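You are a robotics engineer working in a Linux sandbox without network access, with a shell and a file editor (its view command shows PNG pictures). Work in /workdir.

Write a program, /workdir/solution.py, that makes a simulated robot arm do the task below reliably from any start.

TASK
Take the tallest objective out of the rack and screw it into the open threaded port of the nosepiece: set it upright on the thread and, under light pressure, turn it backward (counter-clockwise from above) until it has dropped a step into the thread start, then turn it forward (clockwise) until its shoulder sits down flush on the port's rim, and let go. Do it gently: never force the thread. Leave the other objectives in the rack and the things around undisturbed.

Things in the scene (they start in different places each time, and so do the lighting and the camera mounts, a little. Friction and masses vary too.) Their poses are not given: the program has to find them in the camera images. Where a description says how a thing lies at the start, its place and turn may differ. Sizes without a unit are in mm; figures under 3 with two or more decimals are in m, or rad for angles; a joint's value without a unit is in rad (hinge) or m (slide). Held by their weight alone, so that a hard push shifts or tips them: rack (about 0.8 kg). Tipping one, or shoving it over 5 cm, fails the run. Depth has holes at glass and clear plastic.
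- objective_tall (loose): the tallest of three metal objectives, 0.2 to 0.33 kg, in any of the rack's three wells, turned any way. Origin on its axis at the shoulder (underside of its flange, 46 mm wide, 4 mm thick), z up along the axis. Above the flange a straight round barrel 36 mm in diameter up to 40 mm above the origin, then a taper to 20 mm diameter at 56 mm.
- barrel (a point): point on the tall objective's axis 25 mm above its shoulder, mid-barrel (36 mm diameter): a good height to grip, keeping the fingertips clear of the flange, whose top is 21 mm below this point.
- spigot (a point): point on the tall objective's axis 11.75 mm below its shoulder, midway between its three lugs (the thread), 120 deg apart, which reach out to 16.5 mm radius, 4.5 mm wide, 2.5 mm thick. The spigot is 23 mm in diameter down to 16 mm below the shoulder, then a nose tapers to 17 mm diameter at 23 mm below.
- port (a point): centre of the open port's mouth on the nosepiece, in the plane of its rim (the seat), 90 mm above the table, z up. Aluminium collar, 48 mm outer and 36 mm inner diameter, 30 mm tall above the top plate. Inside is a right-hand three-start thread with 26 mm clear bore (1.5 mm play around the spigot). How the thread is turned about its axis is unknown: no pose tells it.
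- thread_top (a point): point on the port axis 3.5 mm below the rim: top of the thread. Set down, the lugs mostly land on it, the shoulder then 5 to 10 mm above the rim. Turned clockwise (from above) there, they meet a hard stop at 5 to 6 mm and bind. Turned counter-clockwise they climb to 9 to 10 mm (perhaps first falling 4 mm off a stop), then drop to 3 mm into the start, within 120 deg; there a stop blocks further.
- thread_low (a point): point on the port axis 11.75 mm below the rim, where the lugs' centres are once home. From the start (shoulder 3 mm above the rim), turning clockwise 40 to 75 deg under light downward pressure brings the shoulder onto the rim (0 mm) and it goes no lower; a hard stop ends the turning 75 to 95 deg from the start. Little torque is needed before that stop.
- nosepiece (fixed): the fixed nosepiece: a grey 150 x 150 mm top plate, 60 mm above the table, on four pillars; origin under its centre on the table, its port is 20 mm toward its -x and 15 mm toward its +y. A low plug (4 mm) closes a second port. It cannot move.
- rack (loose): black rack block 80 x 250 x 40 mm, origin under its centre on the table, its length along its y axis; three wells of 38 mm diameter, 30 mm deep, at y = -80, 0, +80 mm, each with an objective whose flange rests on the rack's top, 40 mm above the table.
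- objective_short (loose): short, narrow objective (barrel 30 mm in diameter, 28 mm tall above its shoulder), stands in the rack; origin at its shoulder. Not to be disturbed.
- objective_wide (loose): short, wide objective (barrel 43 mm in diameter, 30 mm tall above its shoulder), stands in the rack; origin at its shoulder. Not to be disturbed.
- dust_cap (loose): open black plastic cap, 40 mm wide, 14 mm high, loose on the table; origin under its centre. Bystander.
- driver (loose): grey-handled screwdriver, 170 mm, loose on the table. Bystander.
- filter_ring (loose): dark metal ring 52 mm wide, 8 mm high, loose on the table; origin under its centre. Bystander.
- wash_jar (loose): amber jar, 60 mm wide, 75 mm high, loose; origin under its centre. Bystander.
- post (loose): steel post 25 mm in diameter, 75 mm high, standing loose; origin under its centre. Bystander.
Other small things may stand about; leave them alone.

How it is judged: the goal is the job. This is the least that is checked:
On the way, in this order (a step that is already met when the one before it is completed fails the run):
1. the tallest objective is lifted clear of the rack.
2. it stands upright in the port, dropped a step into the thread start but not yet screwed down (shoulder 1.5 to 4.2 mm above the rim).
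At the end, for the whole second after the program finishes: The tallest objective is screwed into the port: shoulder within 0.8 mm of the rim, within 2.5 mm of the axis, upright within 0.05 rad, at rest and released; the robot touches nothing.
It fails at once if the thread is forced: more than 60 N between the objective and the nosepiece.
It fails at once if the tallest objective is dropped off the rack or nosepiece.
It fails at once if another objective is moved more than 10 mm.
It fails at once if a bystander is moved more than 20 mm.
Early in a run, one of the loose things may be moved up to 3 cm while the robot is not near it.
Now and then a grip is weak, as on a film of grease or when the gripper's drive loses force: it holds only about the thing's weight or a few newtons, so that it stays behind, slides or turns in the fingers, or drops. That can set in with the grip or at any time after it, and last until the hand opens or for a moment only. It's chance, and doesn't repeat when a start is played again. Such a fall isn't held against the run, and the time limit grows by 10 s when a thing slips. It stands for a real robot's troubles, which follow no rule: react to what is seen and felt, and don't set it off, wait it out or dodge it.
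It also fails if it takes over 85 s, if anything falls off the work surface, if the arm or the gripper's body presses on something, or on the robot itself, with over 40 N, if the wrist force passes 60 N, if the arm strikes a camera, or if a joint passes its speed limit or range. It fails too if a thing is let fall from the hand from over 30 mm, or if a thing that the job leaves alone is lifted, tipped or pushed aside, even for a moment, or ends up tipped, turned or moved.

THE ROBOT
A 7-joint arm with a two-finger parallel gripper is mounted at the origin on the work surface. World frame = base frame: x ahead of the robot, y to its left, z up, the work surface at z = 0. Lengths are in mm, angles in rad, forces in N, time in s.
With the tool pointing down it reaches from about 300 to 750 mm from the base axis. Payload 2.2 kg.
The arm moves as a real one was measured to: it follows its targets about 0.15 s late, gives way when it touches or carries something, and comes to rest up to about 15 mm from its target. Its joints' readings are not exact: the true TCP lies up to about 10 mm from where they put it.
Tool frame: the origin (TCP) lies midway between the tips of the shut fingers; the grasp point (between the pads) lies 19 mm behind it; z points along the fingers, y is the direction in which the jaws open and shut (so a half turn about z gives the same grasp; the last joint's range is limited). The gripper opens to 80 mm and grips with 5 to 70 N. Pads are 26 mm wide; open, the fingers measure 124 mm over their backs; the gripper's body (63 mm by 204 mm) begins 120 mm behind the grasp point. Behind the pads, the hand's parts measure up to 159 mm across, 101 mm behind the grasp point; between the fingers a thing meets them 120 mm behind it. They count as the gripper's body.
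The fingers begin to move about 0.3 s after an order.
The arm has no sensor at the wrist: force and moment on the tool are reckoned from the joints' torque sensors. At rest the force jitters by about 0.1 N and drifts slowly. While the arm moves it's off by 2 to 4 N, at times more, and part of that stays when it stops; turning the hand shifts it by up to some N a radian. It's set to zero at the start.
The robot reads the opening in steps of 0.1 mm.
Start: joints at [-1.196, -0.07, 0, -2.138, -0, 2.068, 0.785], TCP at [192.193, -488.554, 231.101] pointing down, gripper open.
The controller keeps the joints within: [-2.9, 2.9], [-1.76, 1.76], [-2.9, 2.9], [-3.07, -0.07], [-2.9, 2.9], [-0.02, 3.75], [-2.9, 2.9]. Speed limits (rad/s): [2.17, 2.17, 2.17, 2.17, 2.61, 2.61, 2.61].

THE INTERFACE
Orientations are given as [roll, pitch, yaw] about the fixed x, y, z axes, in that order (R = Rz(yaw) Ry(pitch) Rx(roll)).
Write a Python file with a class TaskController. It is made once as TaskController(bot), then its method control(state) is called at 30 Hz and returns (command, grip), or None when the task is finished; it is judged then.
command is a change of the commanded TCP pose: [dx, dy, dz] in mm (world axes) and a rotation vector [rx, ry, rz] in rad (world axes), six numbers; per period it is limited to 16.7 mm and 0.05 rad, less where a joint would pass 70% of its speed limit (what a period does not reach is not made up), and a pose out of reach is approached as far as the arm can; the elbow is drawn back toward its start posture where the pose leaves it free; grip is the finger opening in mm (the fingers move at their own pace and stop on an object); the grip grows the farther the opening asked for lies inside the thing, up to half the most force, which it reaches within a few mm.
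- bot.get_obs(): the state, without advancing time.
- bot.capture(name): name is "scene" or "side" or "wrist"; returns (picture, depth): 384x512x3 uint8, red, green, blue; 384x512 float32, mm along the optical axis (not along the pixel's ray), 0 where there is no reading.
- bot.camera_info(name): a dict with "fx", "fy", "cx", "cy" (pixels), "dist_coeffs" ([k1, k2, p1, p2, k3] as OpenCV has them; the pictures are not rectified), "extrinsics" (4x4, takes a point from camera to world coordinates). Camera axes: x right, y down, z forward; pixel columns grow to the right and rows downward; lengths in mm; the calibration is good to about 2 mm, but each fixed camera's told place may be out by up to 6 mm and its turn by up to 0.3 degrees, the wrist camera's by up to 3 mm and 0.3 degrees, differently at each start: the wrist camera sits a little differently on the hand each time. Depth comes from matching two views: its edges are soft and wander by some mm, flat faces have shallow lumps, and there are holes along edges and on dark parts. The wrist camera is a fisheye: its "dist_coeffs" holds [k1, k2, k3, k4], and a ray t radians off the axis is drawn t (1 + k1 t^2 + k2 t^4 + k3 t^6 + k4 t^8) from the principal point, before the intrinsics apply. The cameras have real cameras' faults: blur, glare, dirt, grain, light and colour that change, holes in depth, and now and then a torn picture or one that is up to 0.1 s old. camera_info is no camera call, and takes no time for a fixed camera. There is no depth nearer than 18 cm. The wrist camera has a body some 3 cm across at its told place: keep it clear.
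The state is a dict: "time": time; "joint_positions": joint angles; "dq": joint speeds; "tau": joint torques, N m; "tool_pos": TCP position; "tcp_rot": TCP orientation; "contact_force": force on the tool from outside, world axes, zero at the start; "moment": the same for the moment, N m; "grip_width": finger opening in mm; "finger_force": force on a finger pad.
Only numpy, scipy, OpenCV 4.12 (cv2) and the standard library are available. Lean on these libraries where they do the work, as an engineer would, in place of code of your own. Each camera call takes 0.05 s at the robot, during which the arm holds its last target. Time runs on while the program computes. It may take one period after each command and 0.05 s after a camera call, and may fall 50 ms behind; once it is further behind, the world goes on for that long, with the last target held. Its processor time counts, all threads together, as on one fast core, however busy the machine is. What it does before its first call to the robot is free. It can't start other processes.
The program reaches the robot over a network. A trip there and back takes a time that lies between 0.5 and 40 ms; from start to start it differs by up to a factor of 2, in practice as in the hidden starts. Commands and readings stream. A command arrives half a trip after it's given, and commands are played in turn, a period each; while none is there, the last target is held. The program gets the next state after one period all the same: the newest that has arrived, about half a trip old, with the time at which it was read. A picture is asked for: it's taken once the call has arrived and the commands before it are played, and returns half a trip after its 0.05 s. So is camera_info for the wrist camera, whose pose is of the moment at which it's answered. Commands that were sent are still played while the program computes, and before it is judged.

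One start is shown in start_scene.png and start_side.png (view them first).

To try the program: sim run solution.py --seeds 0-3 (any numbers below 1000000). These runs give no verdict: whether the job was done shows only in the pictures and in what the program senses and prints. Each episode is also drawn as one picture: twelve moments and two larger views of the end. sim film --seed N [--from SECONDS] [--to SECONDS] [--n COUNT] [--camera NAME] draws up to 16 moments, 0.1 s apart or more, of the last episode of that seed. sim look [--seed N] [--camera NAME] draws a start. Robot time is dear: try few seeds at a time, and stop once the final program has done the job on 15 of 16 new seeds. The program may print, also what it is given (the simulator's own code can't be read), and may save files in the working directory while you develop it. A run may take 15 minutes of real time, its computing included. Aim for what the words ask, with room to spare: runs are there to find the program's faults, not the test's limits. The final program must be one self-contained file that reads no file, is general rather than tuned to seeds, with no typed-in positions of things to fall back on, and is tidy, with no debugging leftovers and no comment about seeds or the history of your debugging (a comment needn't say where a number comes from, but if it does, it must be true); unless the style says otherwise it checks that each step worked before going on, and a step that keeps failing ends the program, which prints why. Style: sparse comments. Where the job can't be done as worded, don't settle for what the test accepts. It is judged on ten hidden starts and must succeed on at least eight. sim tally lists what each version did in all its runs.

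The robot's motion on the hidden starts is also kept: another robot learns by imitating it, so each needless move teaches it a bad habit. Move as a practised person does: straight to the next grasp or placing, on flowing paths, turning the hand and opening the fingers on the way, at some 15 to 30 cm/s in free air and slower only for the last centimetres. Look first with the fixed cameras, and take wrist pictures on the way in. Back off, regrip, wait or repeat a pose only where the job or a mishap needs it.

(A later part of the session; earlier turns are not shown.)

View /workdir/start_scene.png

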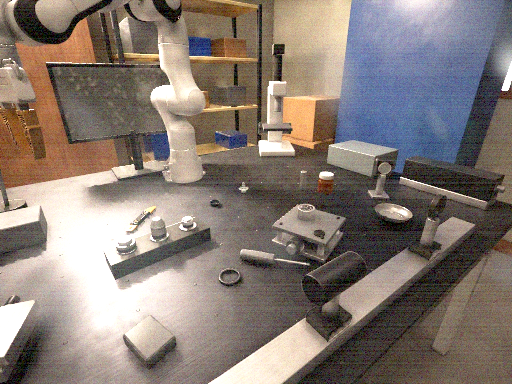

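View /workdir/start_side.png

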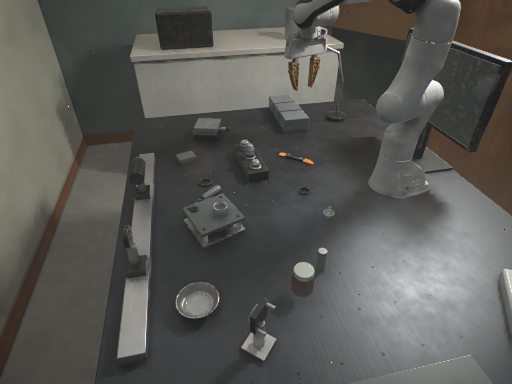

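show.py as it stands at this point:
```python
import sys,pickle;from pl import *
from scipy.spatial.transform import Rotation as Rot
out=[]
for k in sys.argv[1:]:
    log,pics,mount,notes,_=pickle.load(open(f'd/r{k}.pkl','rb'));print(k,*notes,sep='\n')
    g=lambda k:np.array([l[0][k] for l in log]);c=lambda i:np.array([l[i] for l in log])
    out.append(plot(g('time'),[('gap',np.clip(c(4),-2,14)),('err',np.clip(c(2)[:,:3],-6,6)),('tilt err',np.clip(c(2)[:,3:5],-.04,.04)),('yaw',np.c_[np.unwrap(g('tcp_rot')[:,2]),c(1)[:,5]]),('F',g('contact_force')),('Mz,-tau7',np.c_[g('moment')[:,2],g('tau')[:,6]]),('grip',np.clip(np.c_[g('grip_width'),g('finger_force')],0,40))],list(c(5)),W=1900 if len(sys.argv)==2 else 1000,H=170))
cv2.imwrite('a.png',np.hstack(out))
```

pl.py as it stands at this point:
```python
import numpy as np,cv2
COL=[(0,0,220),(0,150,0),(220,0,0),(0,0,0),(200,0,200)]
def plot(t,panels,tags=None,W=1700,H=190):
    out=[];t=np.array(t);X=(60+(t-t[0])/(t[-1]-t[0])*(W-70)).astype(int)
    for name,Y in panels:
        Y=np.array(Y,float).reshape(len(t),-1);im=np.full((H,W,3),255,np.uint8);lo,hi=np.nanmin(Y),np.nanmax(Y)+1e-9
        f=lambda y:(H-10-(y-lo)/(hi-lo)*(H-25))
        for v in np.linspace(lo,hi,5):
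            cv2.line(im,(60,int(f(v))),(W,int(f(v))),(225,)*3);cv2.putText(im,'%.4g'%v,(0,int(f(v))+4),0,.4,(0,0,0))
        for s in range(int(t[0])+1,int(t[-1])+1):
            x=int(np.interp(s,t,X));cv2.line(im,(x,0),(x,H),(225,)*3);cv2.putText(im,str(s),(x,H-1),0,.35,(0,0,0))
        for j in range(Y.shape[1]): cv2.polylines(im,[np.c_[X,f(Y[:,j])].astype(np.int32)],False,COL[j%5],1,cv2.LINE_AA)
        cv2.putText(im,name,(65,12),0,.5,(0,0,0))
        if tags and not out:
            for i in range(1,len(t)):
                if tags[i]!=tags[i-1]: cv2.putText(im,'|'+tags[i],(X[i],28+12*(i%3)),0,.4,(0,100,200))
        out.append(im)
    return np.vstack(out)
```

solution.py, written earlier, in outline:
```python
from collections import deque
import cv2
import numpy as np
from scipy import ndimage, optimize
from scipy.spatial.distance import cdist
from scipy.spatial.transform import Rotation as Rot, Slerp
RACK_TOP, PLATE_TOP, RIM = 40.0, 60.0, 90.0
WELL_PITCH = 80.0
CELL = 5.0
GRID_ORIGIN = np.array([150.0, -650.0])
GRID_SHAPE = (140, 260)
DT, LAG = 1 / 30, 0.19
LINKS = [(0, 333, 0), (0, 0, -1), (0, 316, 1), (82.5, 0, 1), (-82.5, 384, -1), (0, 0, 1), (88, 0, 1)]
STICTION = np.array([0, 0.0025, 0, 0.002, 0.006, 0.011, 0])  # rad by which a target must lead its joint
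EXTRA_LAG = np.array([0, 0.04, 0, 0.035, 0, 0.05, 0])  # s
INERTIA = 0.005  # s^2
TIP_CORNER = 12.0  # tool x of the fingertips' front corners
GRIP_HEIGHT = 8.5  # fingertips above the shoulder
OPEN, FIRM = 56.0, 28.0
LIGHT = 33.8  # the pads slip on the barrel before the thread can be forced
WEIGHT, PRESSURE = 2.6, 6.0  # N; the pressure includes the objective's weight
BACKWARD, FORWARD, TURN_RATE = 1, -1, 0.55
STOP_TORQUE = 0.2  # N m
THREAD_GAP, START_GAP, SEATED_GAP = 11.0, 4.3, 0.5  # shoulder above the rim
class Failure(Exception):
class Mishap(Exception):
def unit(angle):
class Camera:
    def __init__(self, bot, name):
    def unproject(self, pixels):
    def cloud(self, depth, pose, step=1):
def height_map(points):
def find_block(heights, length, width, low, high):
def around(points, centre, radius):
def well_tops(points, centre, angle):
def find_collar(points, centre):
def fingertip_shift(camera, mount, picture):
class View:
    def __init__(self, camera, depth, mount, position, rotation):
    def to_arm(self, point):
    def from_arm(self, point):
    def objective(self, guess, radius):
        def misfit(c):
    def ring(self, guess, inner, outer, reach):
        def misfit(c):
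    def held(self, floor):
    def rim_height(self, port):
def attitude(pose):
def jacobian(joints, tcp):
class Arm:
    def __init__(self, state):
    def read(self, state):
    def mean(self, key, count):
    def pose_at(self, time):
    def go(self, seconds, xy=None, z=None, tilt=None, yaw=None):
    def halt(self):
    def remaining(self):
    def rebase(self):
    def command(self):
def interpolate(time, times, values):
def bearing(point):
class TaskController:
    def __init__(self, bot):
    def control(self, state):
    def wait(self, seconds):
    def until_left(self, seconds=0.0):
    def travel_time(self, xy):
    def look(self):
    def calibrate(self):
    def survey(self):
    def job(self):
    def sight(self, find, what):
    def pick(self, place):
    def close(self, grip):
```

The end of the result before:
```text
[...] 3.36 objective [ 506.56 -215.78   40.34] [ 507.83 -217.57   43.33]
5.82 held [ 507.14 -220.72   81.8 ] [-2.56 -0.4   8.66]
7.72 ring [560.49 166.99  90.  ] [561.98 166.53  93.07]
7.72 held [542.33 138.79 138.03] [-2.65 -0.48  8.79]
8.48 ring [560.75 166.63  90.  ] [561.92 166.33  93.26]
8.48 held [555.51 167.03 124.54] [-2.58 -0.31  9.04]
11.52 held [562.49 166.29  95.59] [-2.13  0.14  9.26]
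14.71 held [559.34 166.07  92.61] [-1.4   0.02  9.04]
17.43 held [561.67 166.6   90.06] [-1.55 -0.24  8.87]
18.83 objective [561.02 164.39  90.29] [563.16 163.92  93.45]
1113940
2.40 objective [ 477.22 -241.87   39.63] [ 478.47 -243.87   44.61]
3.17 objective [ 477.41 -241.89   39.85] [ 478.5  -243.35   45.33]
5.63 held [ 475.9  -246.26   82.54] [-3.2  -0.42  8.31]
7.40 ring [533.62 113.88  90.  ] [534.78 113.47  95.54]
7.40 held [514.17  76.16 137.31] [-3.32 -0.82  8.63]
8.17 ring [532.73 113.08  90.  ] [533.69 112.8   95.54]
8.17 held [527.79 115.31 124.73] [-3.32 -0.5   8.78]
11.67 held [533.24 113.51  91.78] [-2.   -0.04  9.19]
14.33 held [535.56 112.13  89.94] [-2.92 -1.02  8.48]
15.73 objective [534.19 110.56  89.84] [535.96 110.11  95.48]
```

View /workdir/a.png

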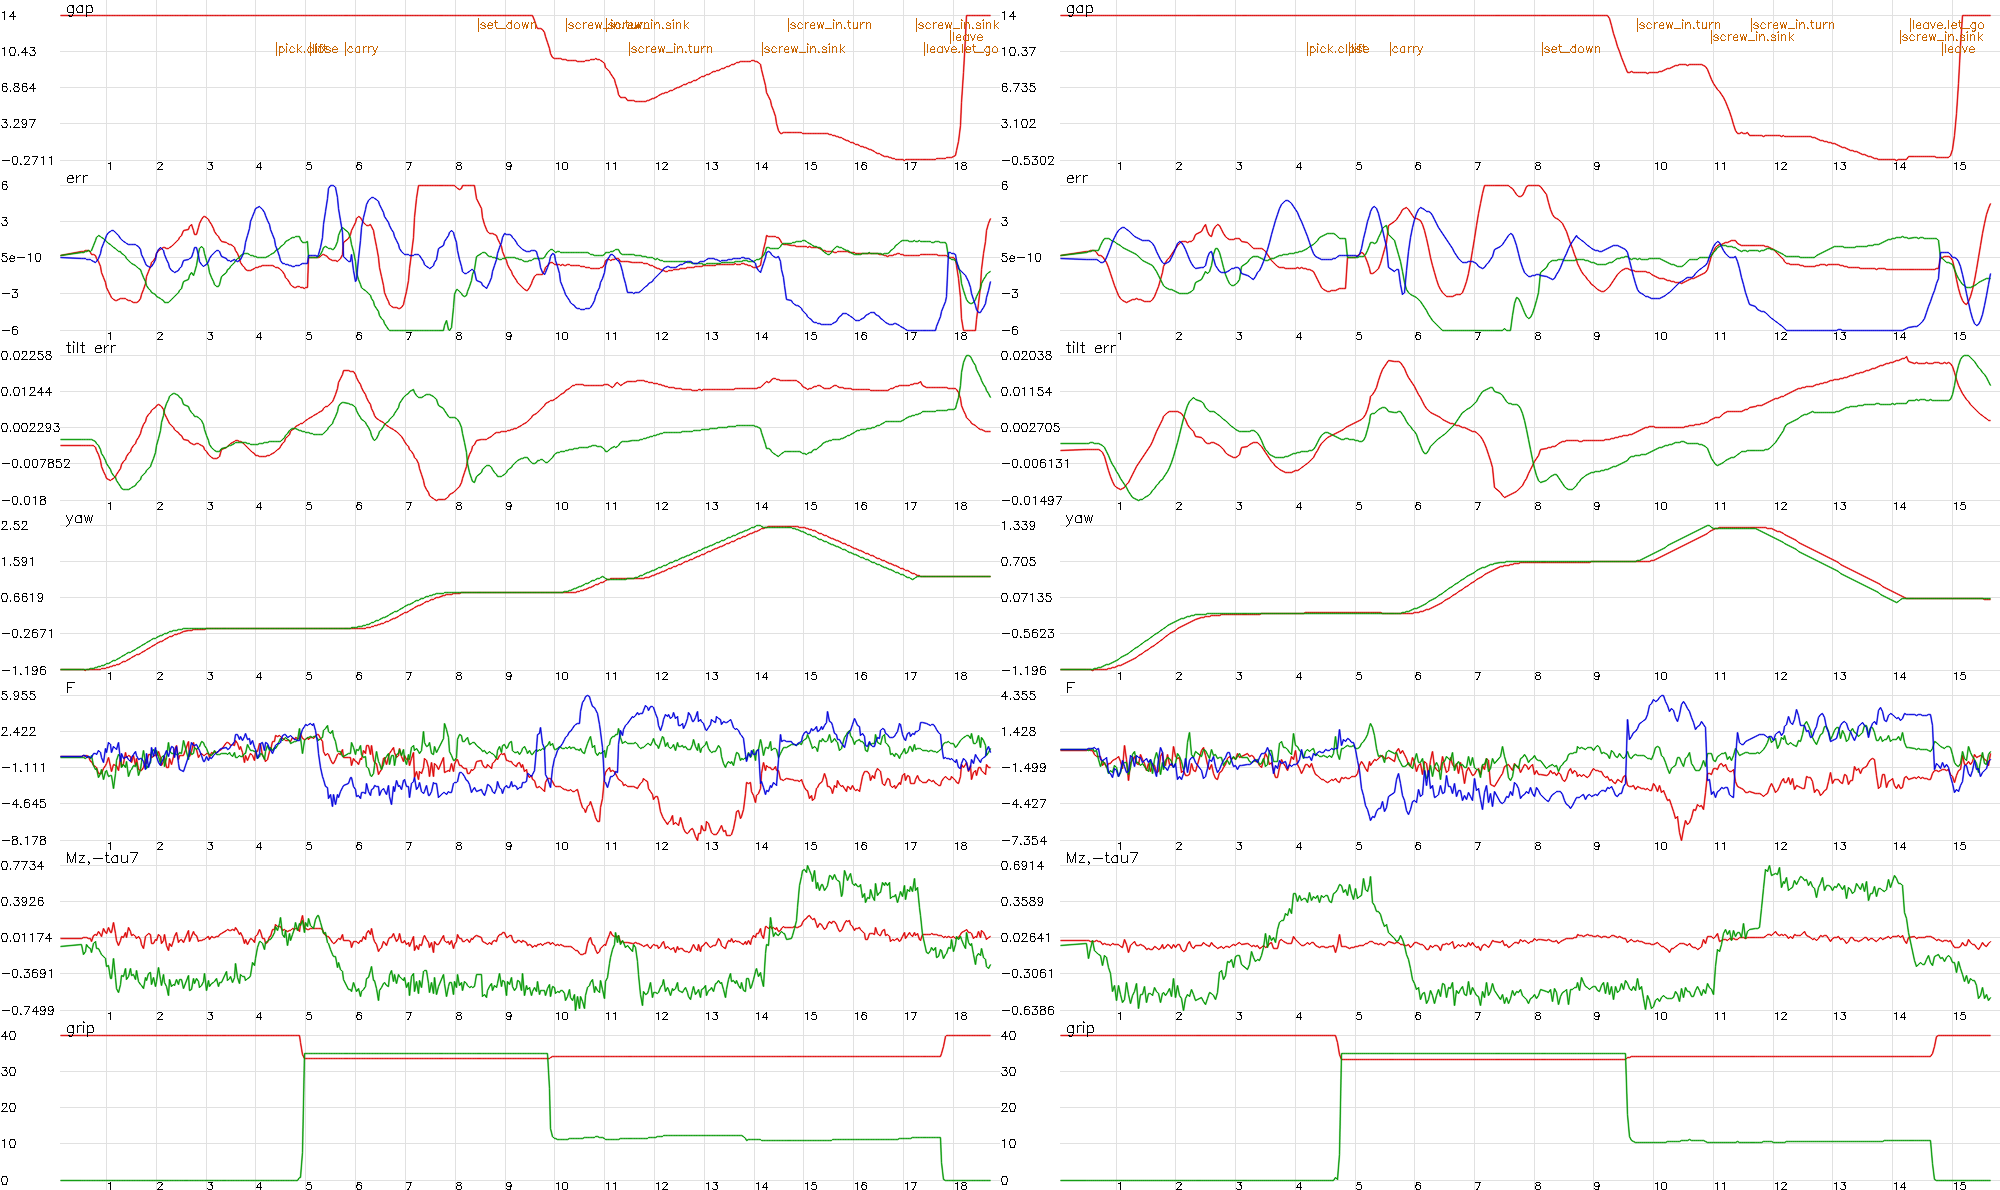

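```bash
cd /workdir; python3 show.py 1101740
```

View /workdir/a.png

View /workdir/pics/film_16_5.png

```text
1101740
2.70 objective [ 581.49 -273.32   39.16] [ 582.9  -275.58   43.97]
3.47 objective [ 581.78 -272.99   39.32] [ 583.03 -274.82   43.89]
5.93 held [ 580.39 -275.62   80.98] [-4.04  0.27 10.7 ]
8.70 ring [538.44 327.78  90.  ] [539.89 327.81  94.78]
8.70 held [522.5  295.38 133.57] [-4.32 -0.68 11.25]
9.47 ring [538.49 327.03  90.  ] [539.73 327.07  94.6 ]
9.47 held [534.98 326.14 124.95] [-3.75 -0.39 11.27]
12.70 held [539.31 326.97  95.46] [-3.82  0.09 11.18]
14.62 held [539.47 327.84  98.4 ] [-3.74 -0.02 11.07]
15.22 held [538.61 326.86  98.56] [-3.79 -1.06 11.08]
16.88 held [536.49 326.21  92.04] [-3.46  0.29 10.93]
18.20 held [537.5  327.13  91.27] [-3.33  0.37 10.86]
19.02 held [537.68 327.51  90.54] [-3.2   0.41 11.02]
20.43 objective [538.26 325.71  89.38] [540.35 325.77  94.22]
```

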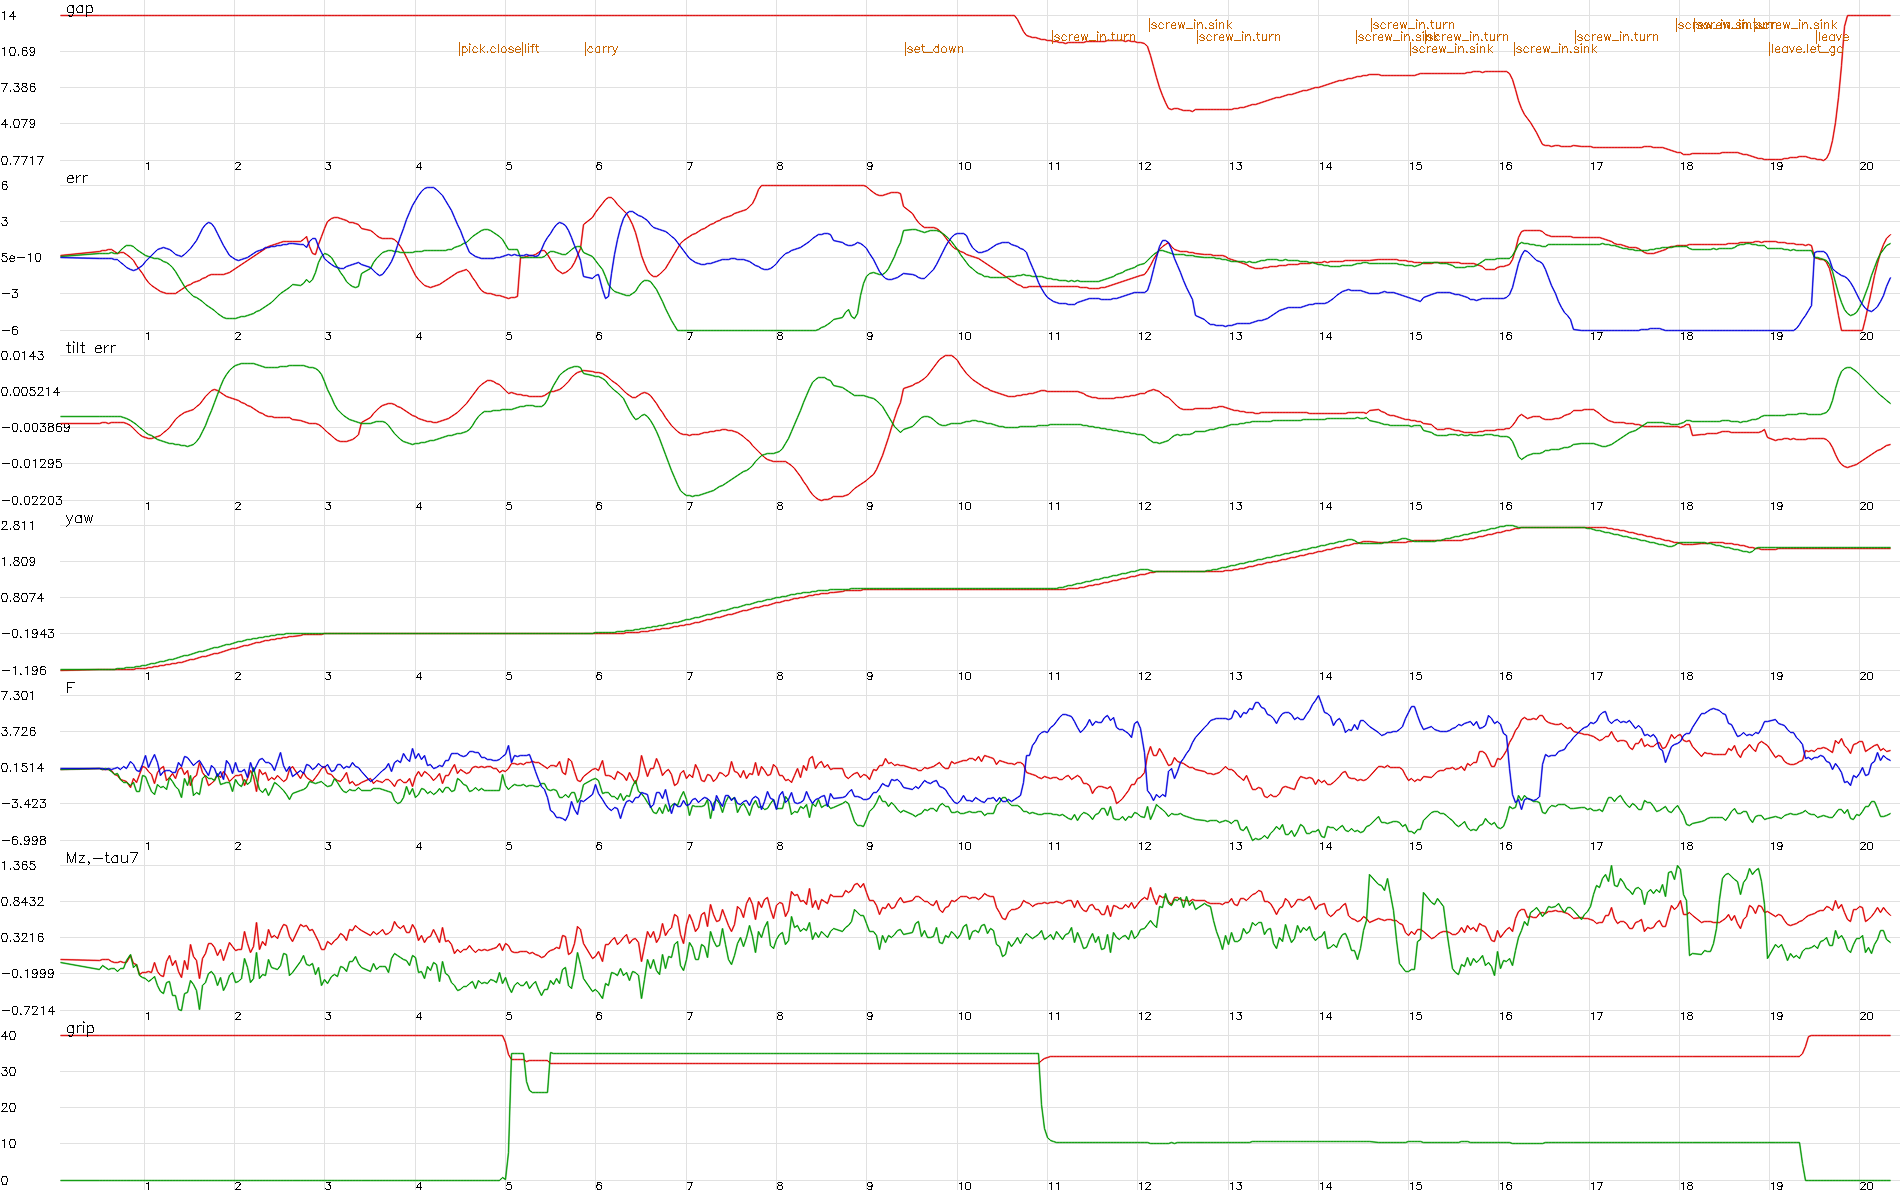

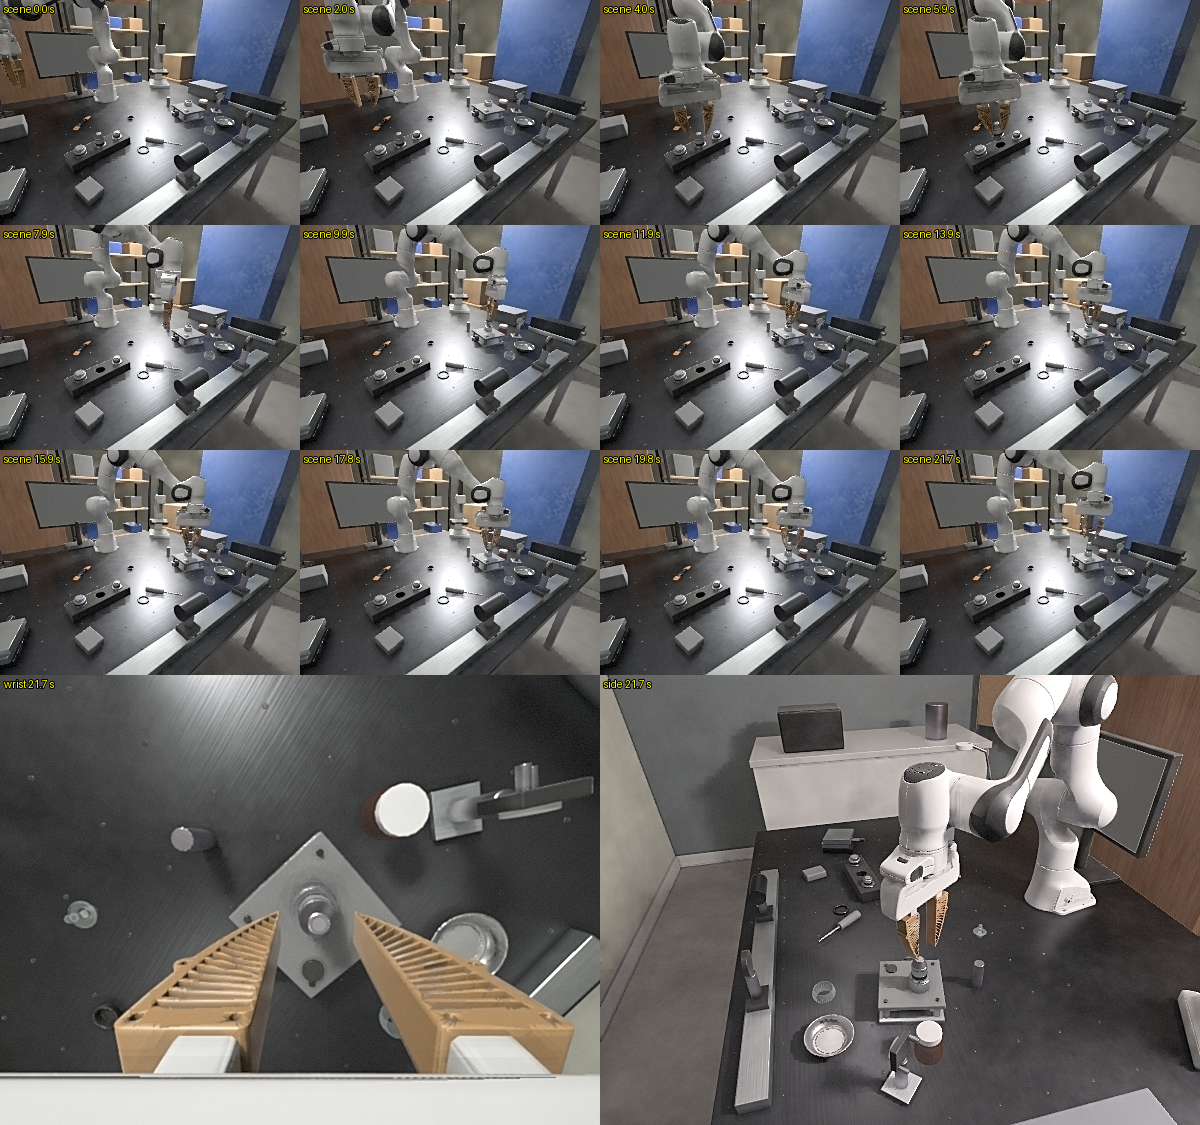

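```bash
cd /workdir; cat > id2.py <<'E'
from solution import *;from pl import *;import pickle,glob
np.set_printoptions(precision=4,suppress=True,linewidth=150)
D=[];h=1/90;I=[1,3,5]
def fk(q):
    R,p=np.eye(3),np.zeros(3)
    for (a,d,tw),t in zip(LINKS,q):
        p=p+a*R[:,0];R=R@Rot.from_euler('XZ',[tw*np.pi/2,t]).as_matrix();p=p+d*R[:,2]
    return p+312.3*R[:,2],Rot.from_matrix(R)*Rot.from_euler('z',-np.pi/4)
for f in sorted(glob.glob('d/m*.pkl')):
    log,_=pickle.load(open(f,'rb'));log=log[1:]
    g=lambda k:np.array([l[0][k] for l in log]);t=g('time');q=g('joint_positions');qc=[];Jf=[];Jt=[]
    for l,a in zip(log,q):
        p,R=fk(a);S=np.r_[[1e-3]*3,1,1,1][:,None]
        Jf.append((jacobian(a,p-R.apply([0,0,205]))*S)[:,I]);Jt.append((jacobian(a,p)*S)[:,I])
        for _ in range(3):
            p,R=fk(a);a=a+np.linalg.pinv(jacobian(a,p))@np.r_[l[1]-p,(Rot.from_euler('xyz',[np.pi,.003,l[2]])*R.inv()).as_rotvec()]
        qc.append(a[I])
    T=np.arange(t[0],21.8,h);ip=lambda X:np.array([np.interp(T,t,c) for c in np.reshape(X,(len(t),-1)).T]).T.reshape(len(T),*np.shape(X)[1:])
    D.append(dict(T=T,q=ip(q[:,I]),qc=ip(qc),Jf=ip(Jf),Jt=ip(Jt)))
def sim(X,d):
    P=np.exp(X[:,:21]);n=len(X);T=d['T'];dg=lambda v:v[:,:,None]*np.eye(3)
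    qc=np.array([[np.interp(T-p,T,c) for c in d['qc'].T] for p in P[:,0]]).transpose(2,0,1)
    q=np.tile(d['q'][0],(n,1));v=q*0;out=[]
    for i in range(len(T)):
        J=d['Jf'][i];A=J[:3].T@J[:3];B=J[3:].T@J[3:];c=lambda k:P[:,k,None,None]
        K=dg(P[:,1:4])+c(4)*A+c(5)*B;C=dg(P[:,6:9])+c(9)*A+c(10)*B;M=dg(P[:,11:14])+c(14)*A
        H=M+h*C;b=(M@v[...,None]+h*K@(qc[i]-q)[...,None])[...,0]+h*(X[:,21:24]-(T[i]>9.3)*2.8*J[2])
        for _ in range(4):
            for j in range(3):
                r=b[:,j]-(H[:,j]*v).sum(1)+H[:,j,j]*v[:,j];v[:,j]=np.sign(r)*np.maximum(abs(r)-h*P[:,15+j],0)/H[:,j,j]
        q=q+h*v;out.append(q)
    return np.einsum('tij,tnj->nti',d['Jt'],np.array(out)-d['q'][:,None])*[1e3,1e3,1e3,300,300,300]
x0=np.r_[np.log([.1,30,25,25,750,15,6,5,2,37,2,.8,.2,.05,4,.8,.8,.4,1,1,1]),0,0,0]
def R(X): return np.hstack([sim(X,d)[:,::6].reshape(len(X),-1) for d in D]+[(X-x0)*1.5])
def Jc(x): r=R(np.vstack([x,x+np.eye(24)*.01]));return (r[1:]-r[0]).T/.01
o=optimize.least_squares(lambda x:R(x[None])[0],x0,Jc,loss='soft_l1',max_nfev=30);p=np.exp(o.x)
print('delay',p[0],'K',p[1:6],'D',p[6:11],'M',p[11:15],'f',p[15:18],o.x[21:],o.fun.std())
ims=[plot(d['T'],[('res',sim(o.x[None],d)[0][:,:3])]) for d in D]
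for k in (1101740,1098202,1114717):
    log=pickle.load(open(f'd/r{k}.pkl','rb'))[0];log=[l for l in log if l[0]['time']>9]
    ims.append(plot([l[0]['time'] for l in log],[('yawerr,Mz/16',[[l[2][5],-(l[0]['moment'][2]-log[0][0]['moment'][2])/16] for l in log])]))
cv2.imwrite('a.png',np.vstack(ims))
E
time python3 id2.py
```

View /workdir/a.png

```text
delay 0.11674977861780206 K [ 26.7819  29.7674  23.2912 764.7261  20.598 ] D [ 6.7041  6.7164  1.8348 42.1473  2.2554] M [0.9715 0.0873 0.0633 4.9488] f [1.2638 1.0235 0.9413] [ 0.7078 -0.4858  0.081 ] 0.24395223392051746

real	0m17.264s
user	0m20.497s
sys	0m0.144s
```

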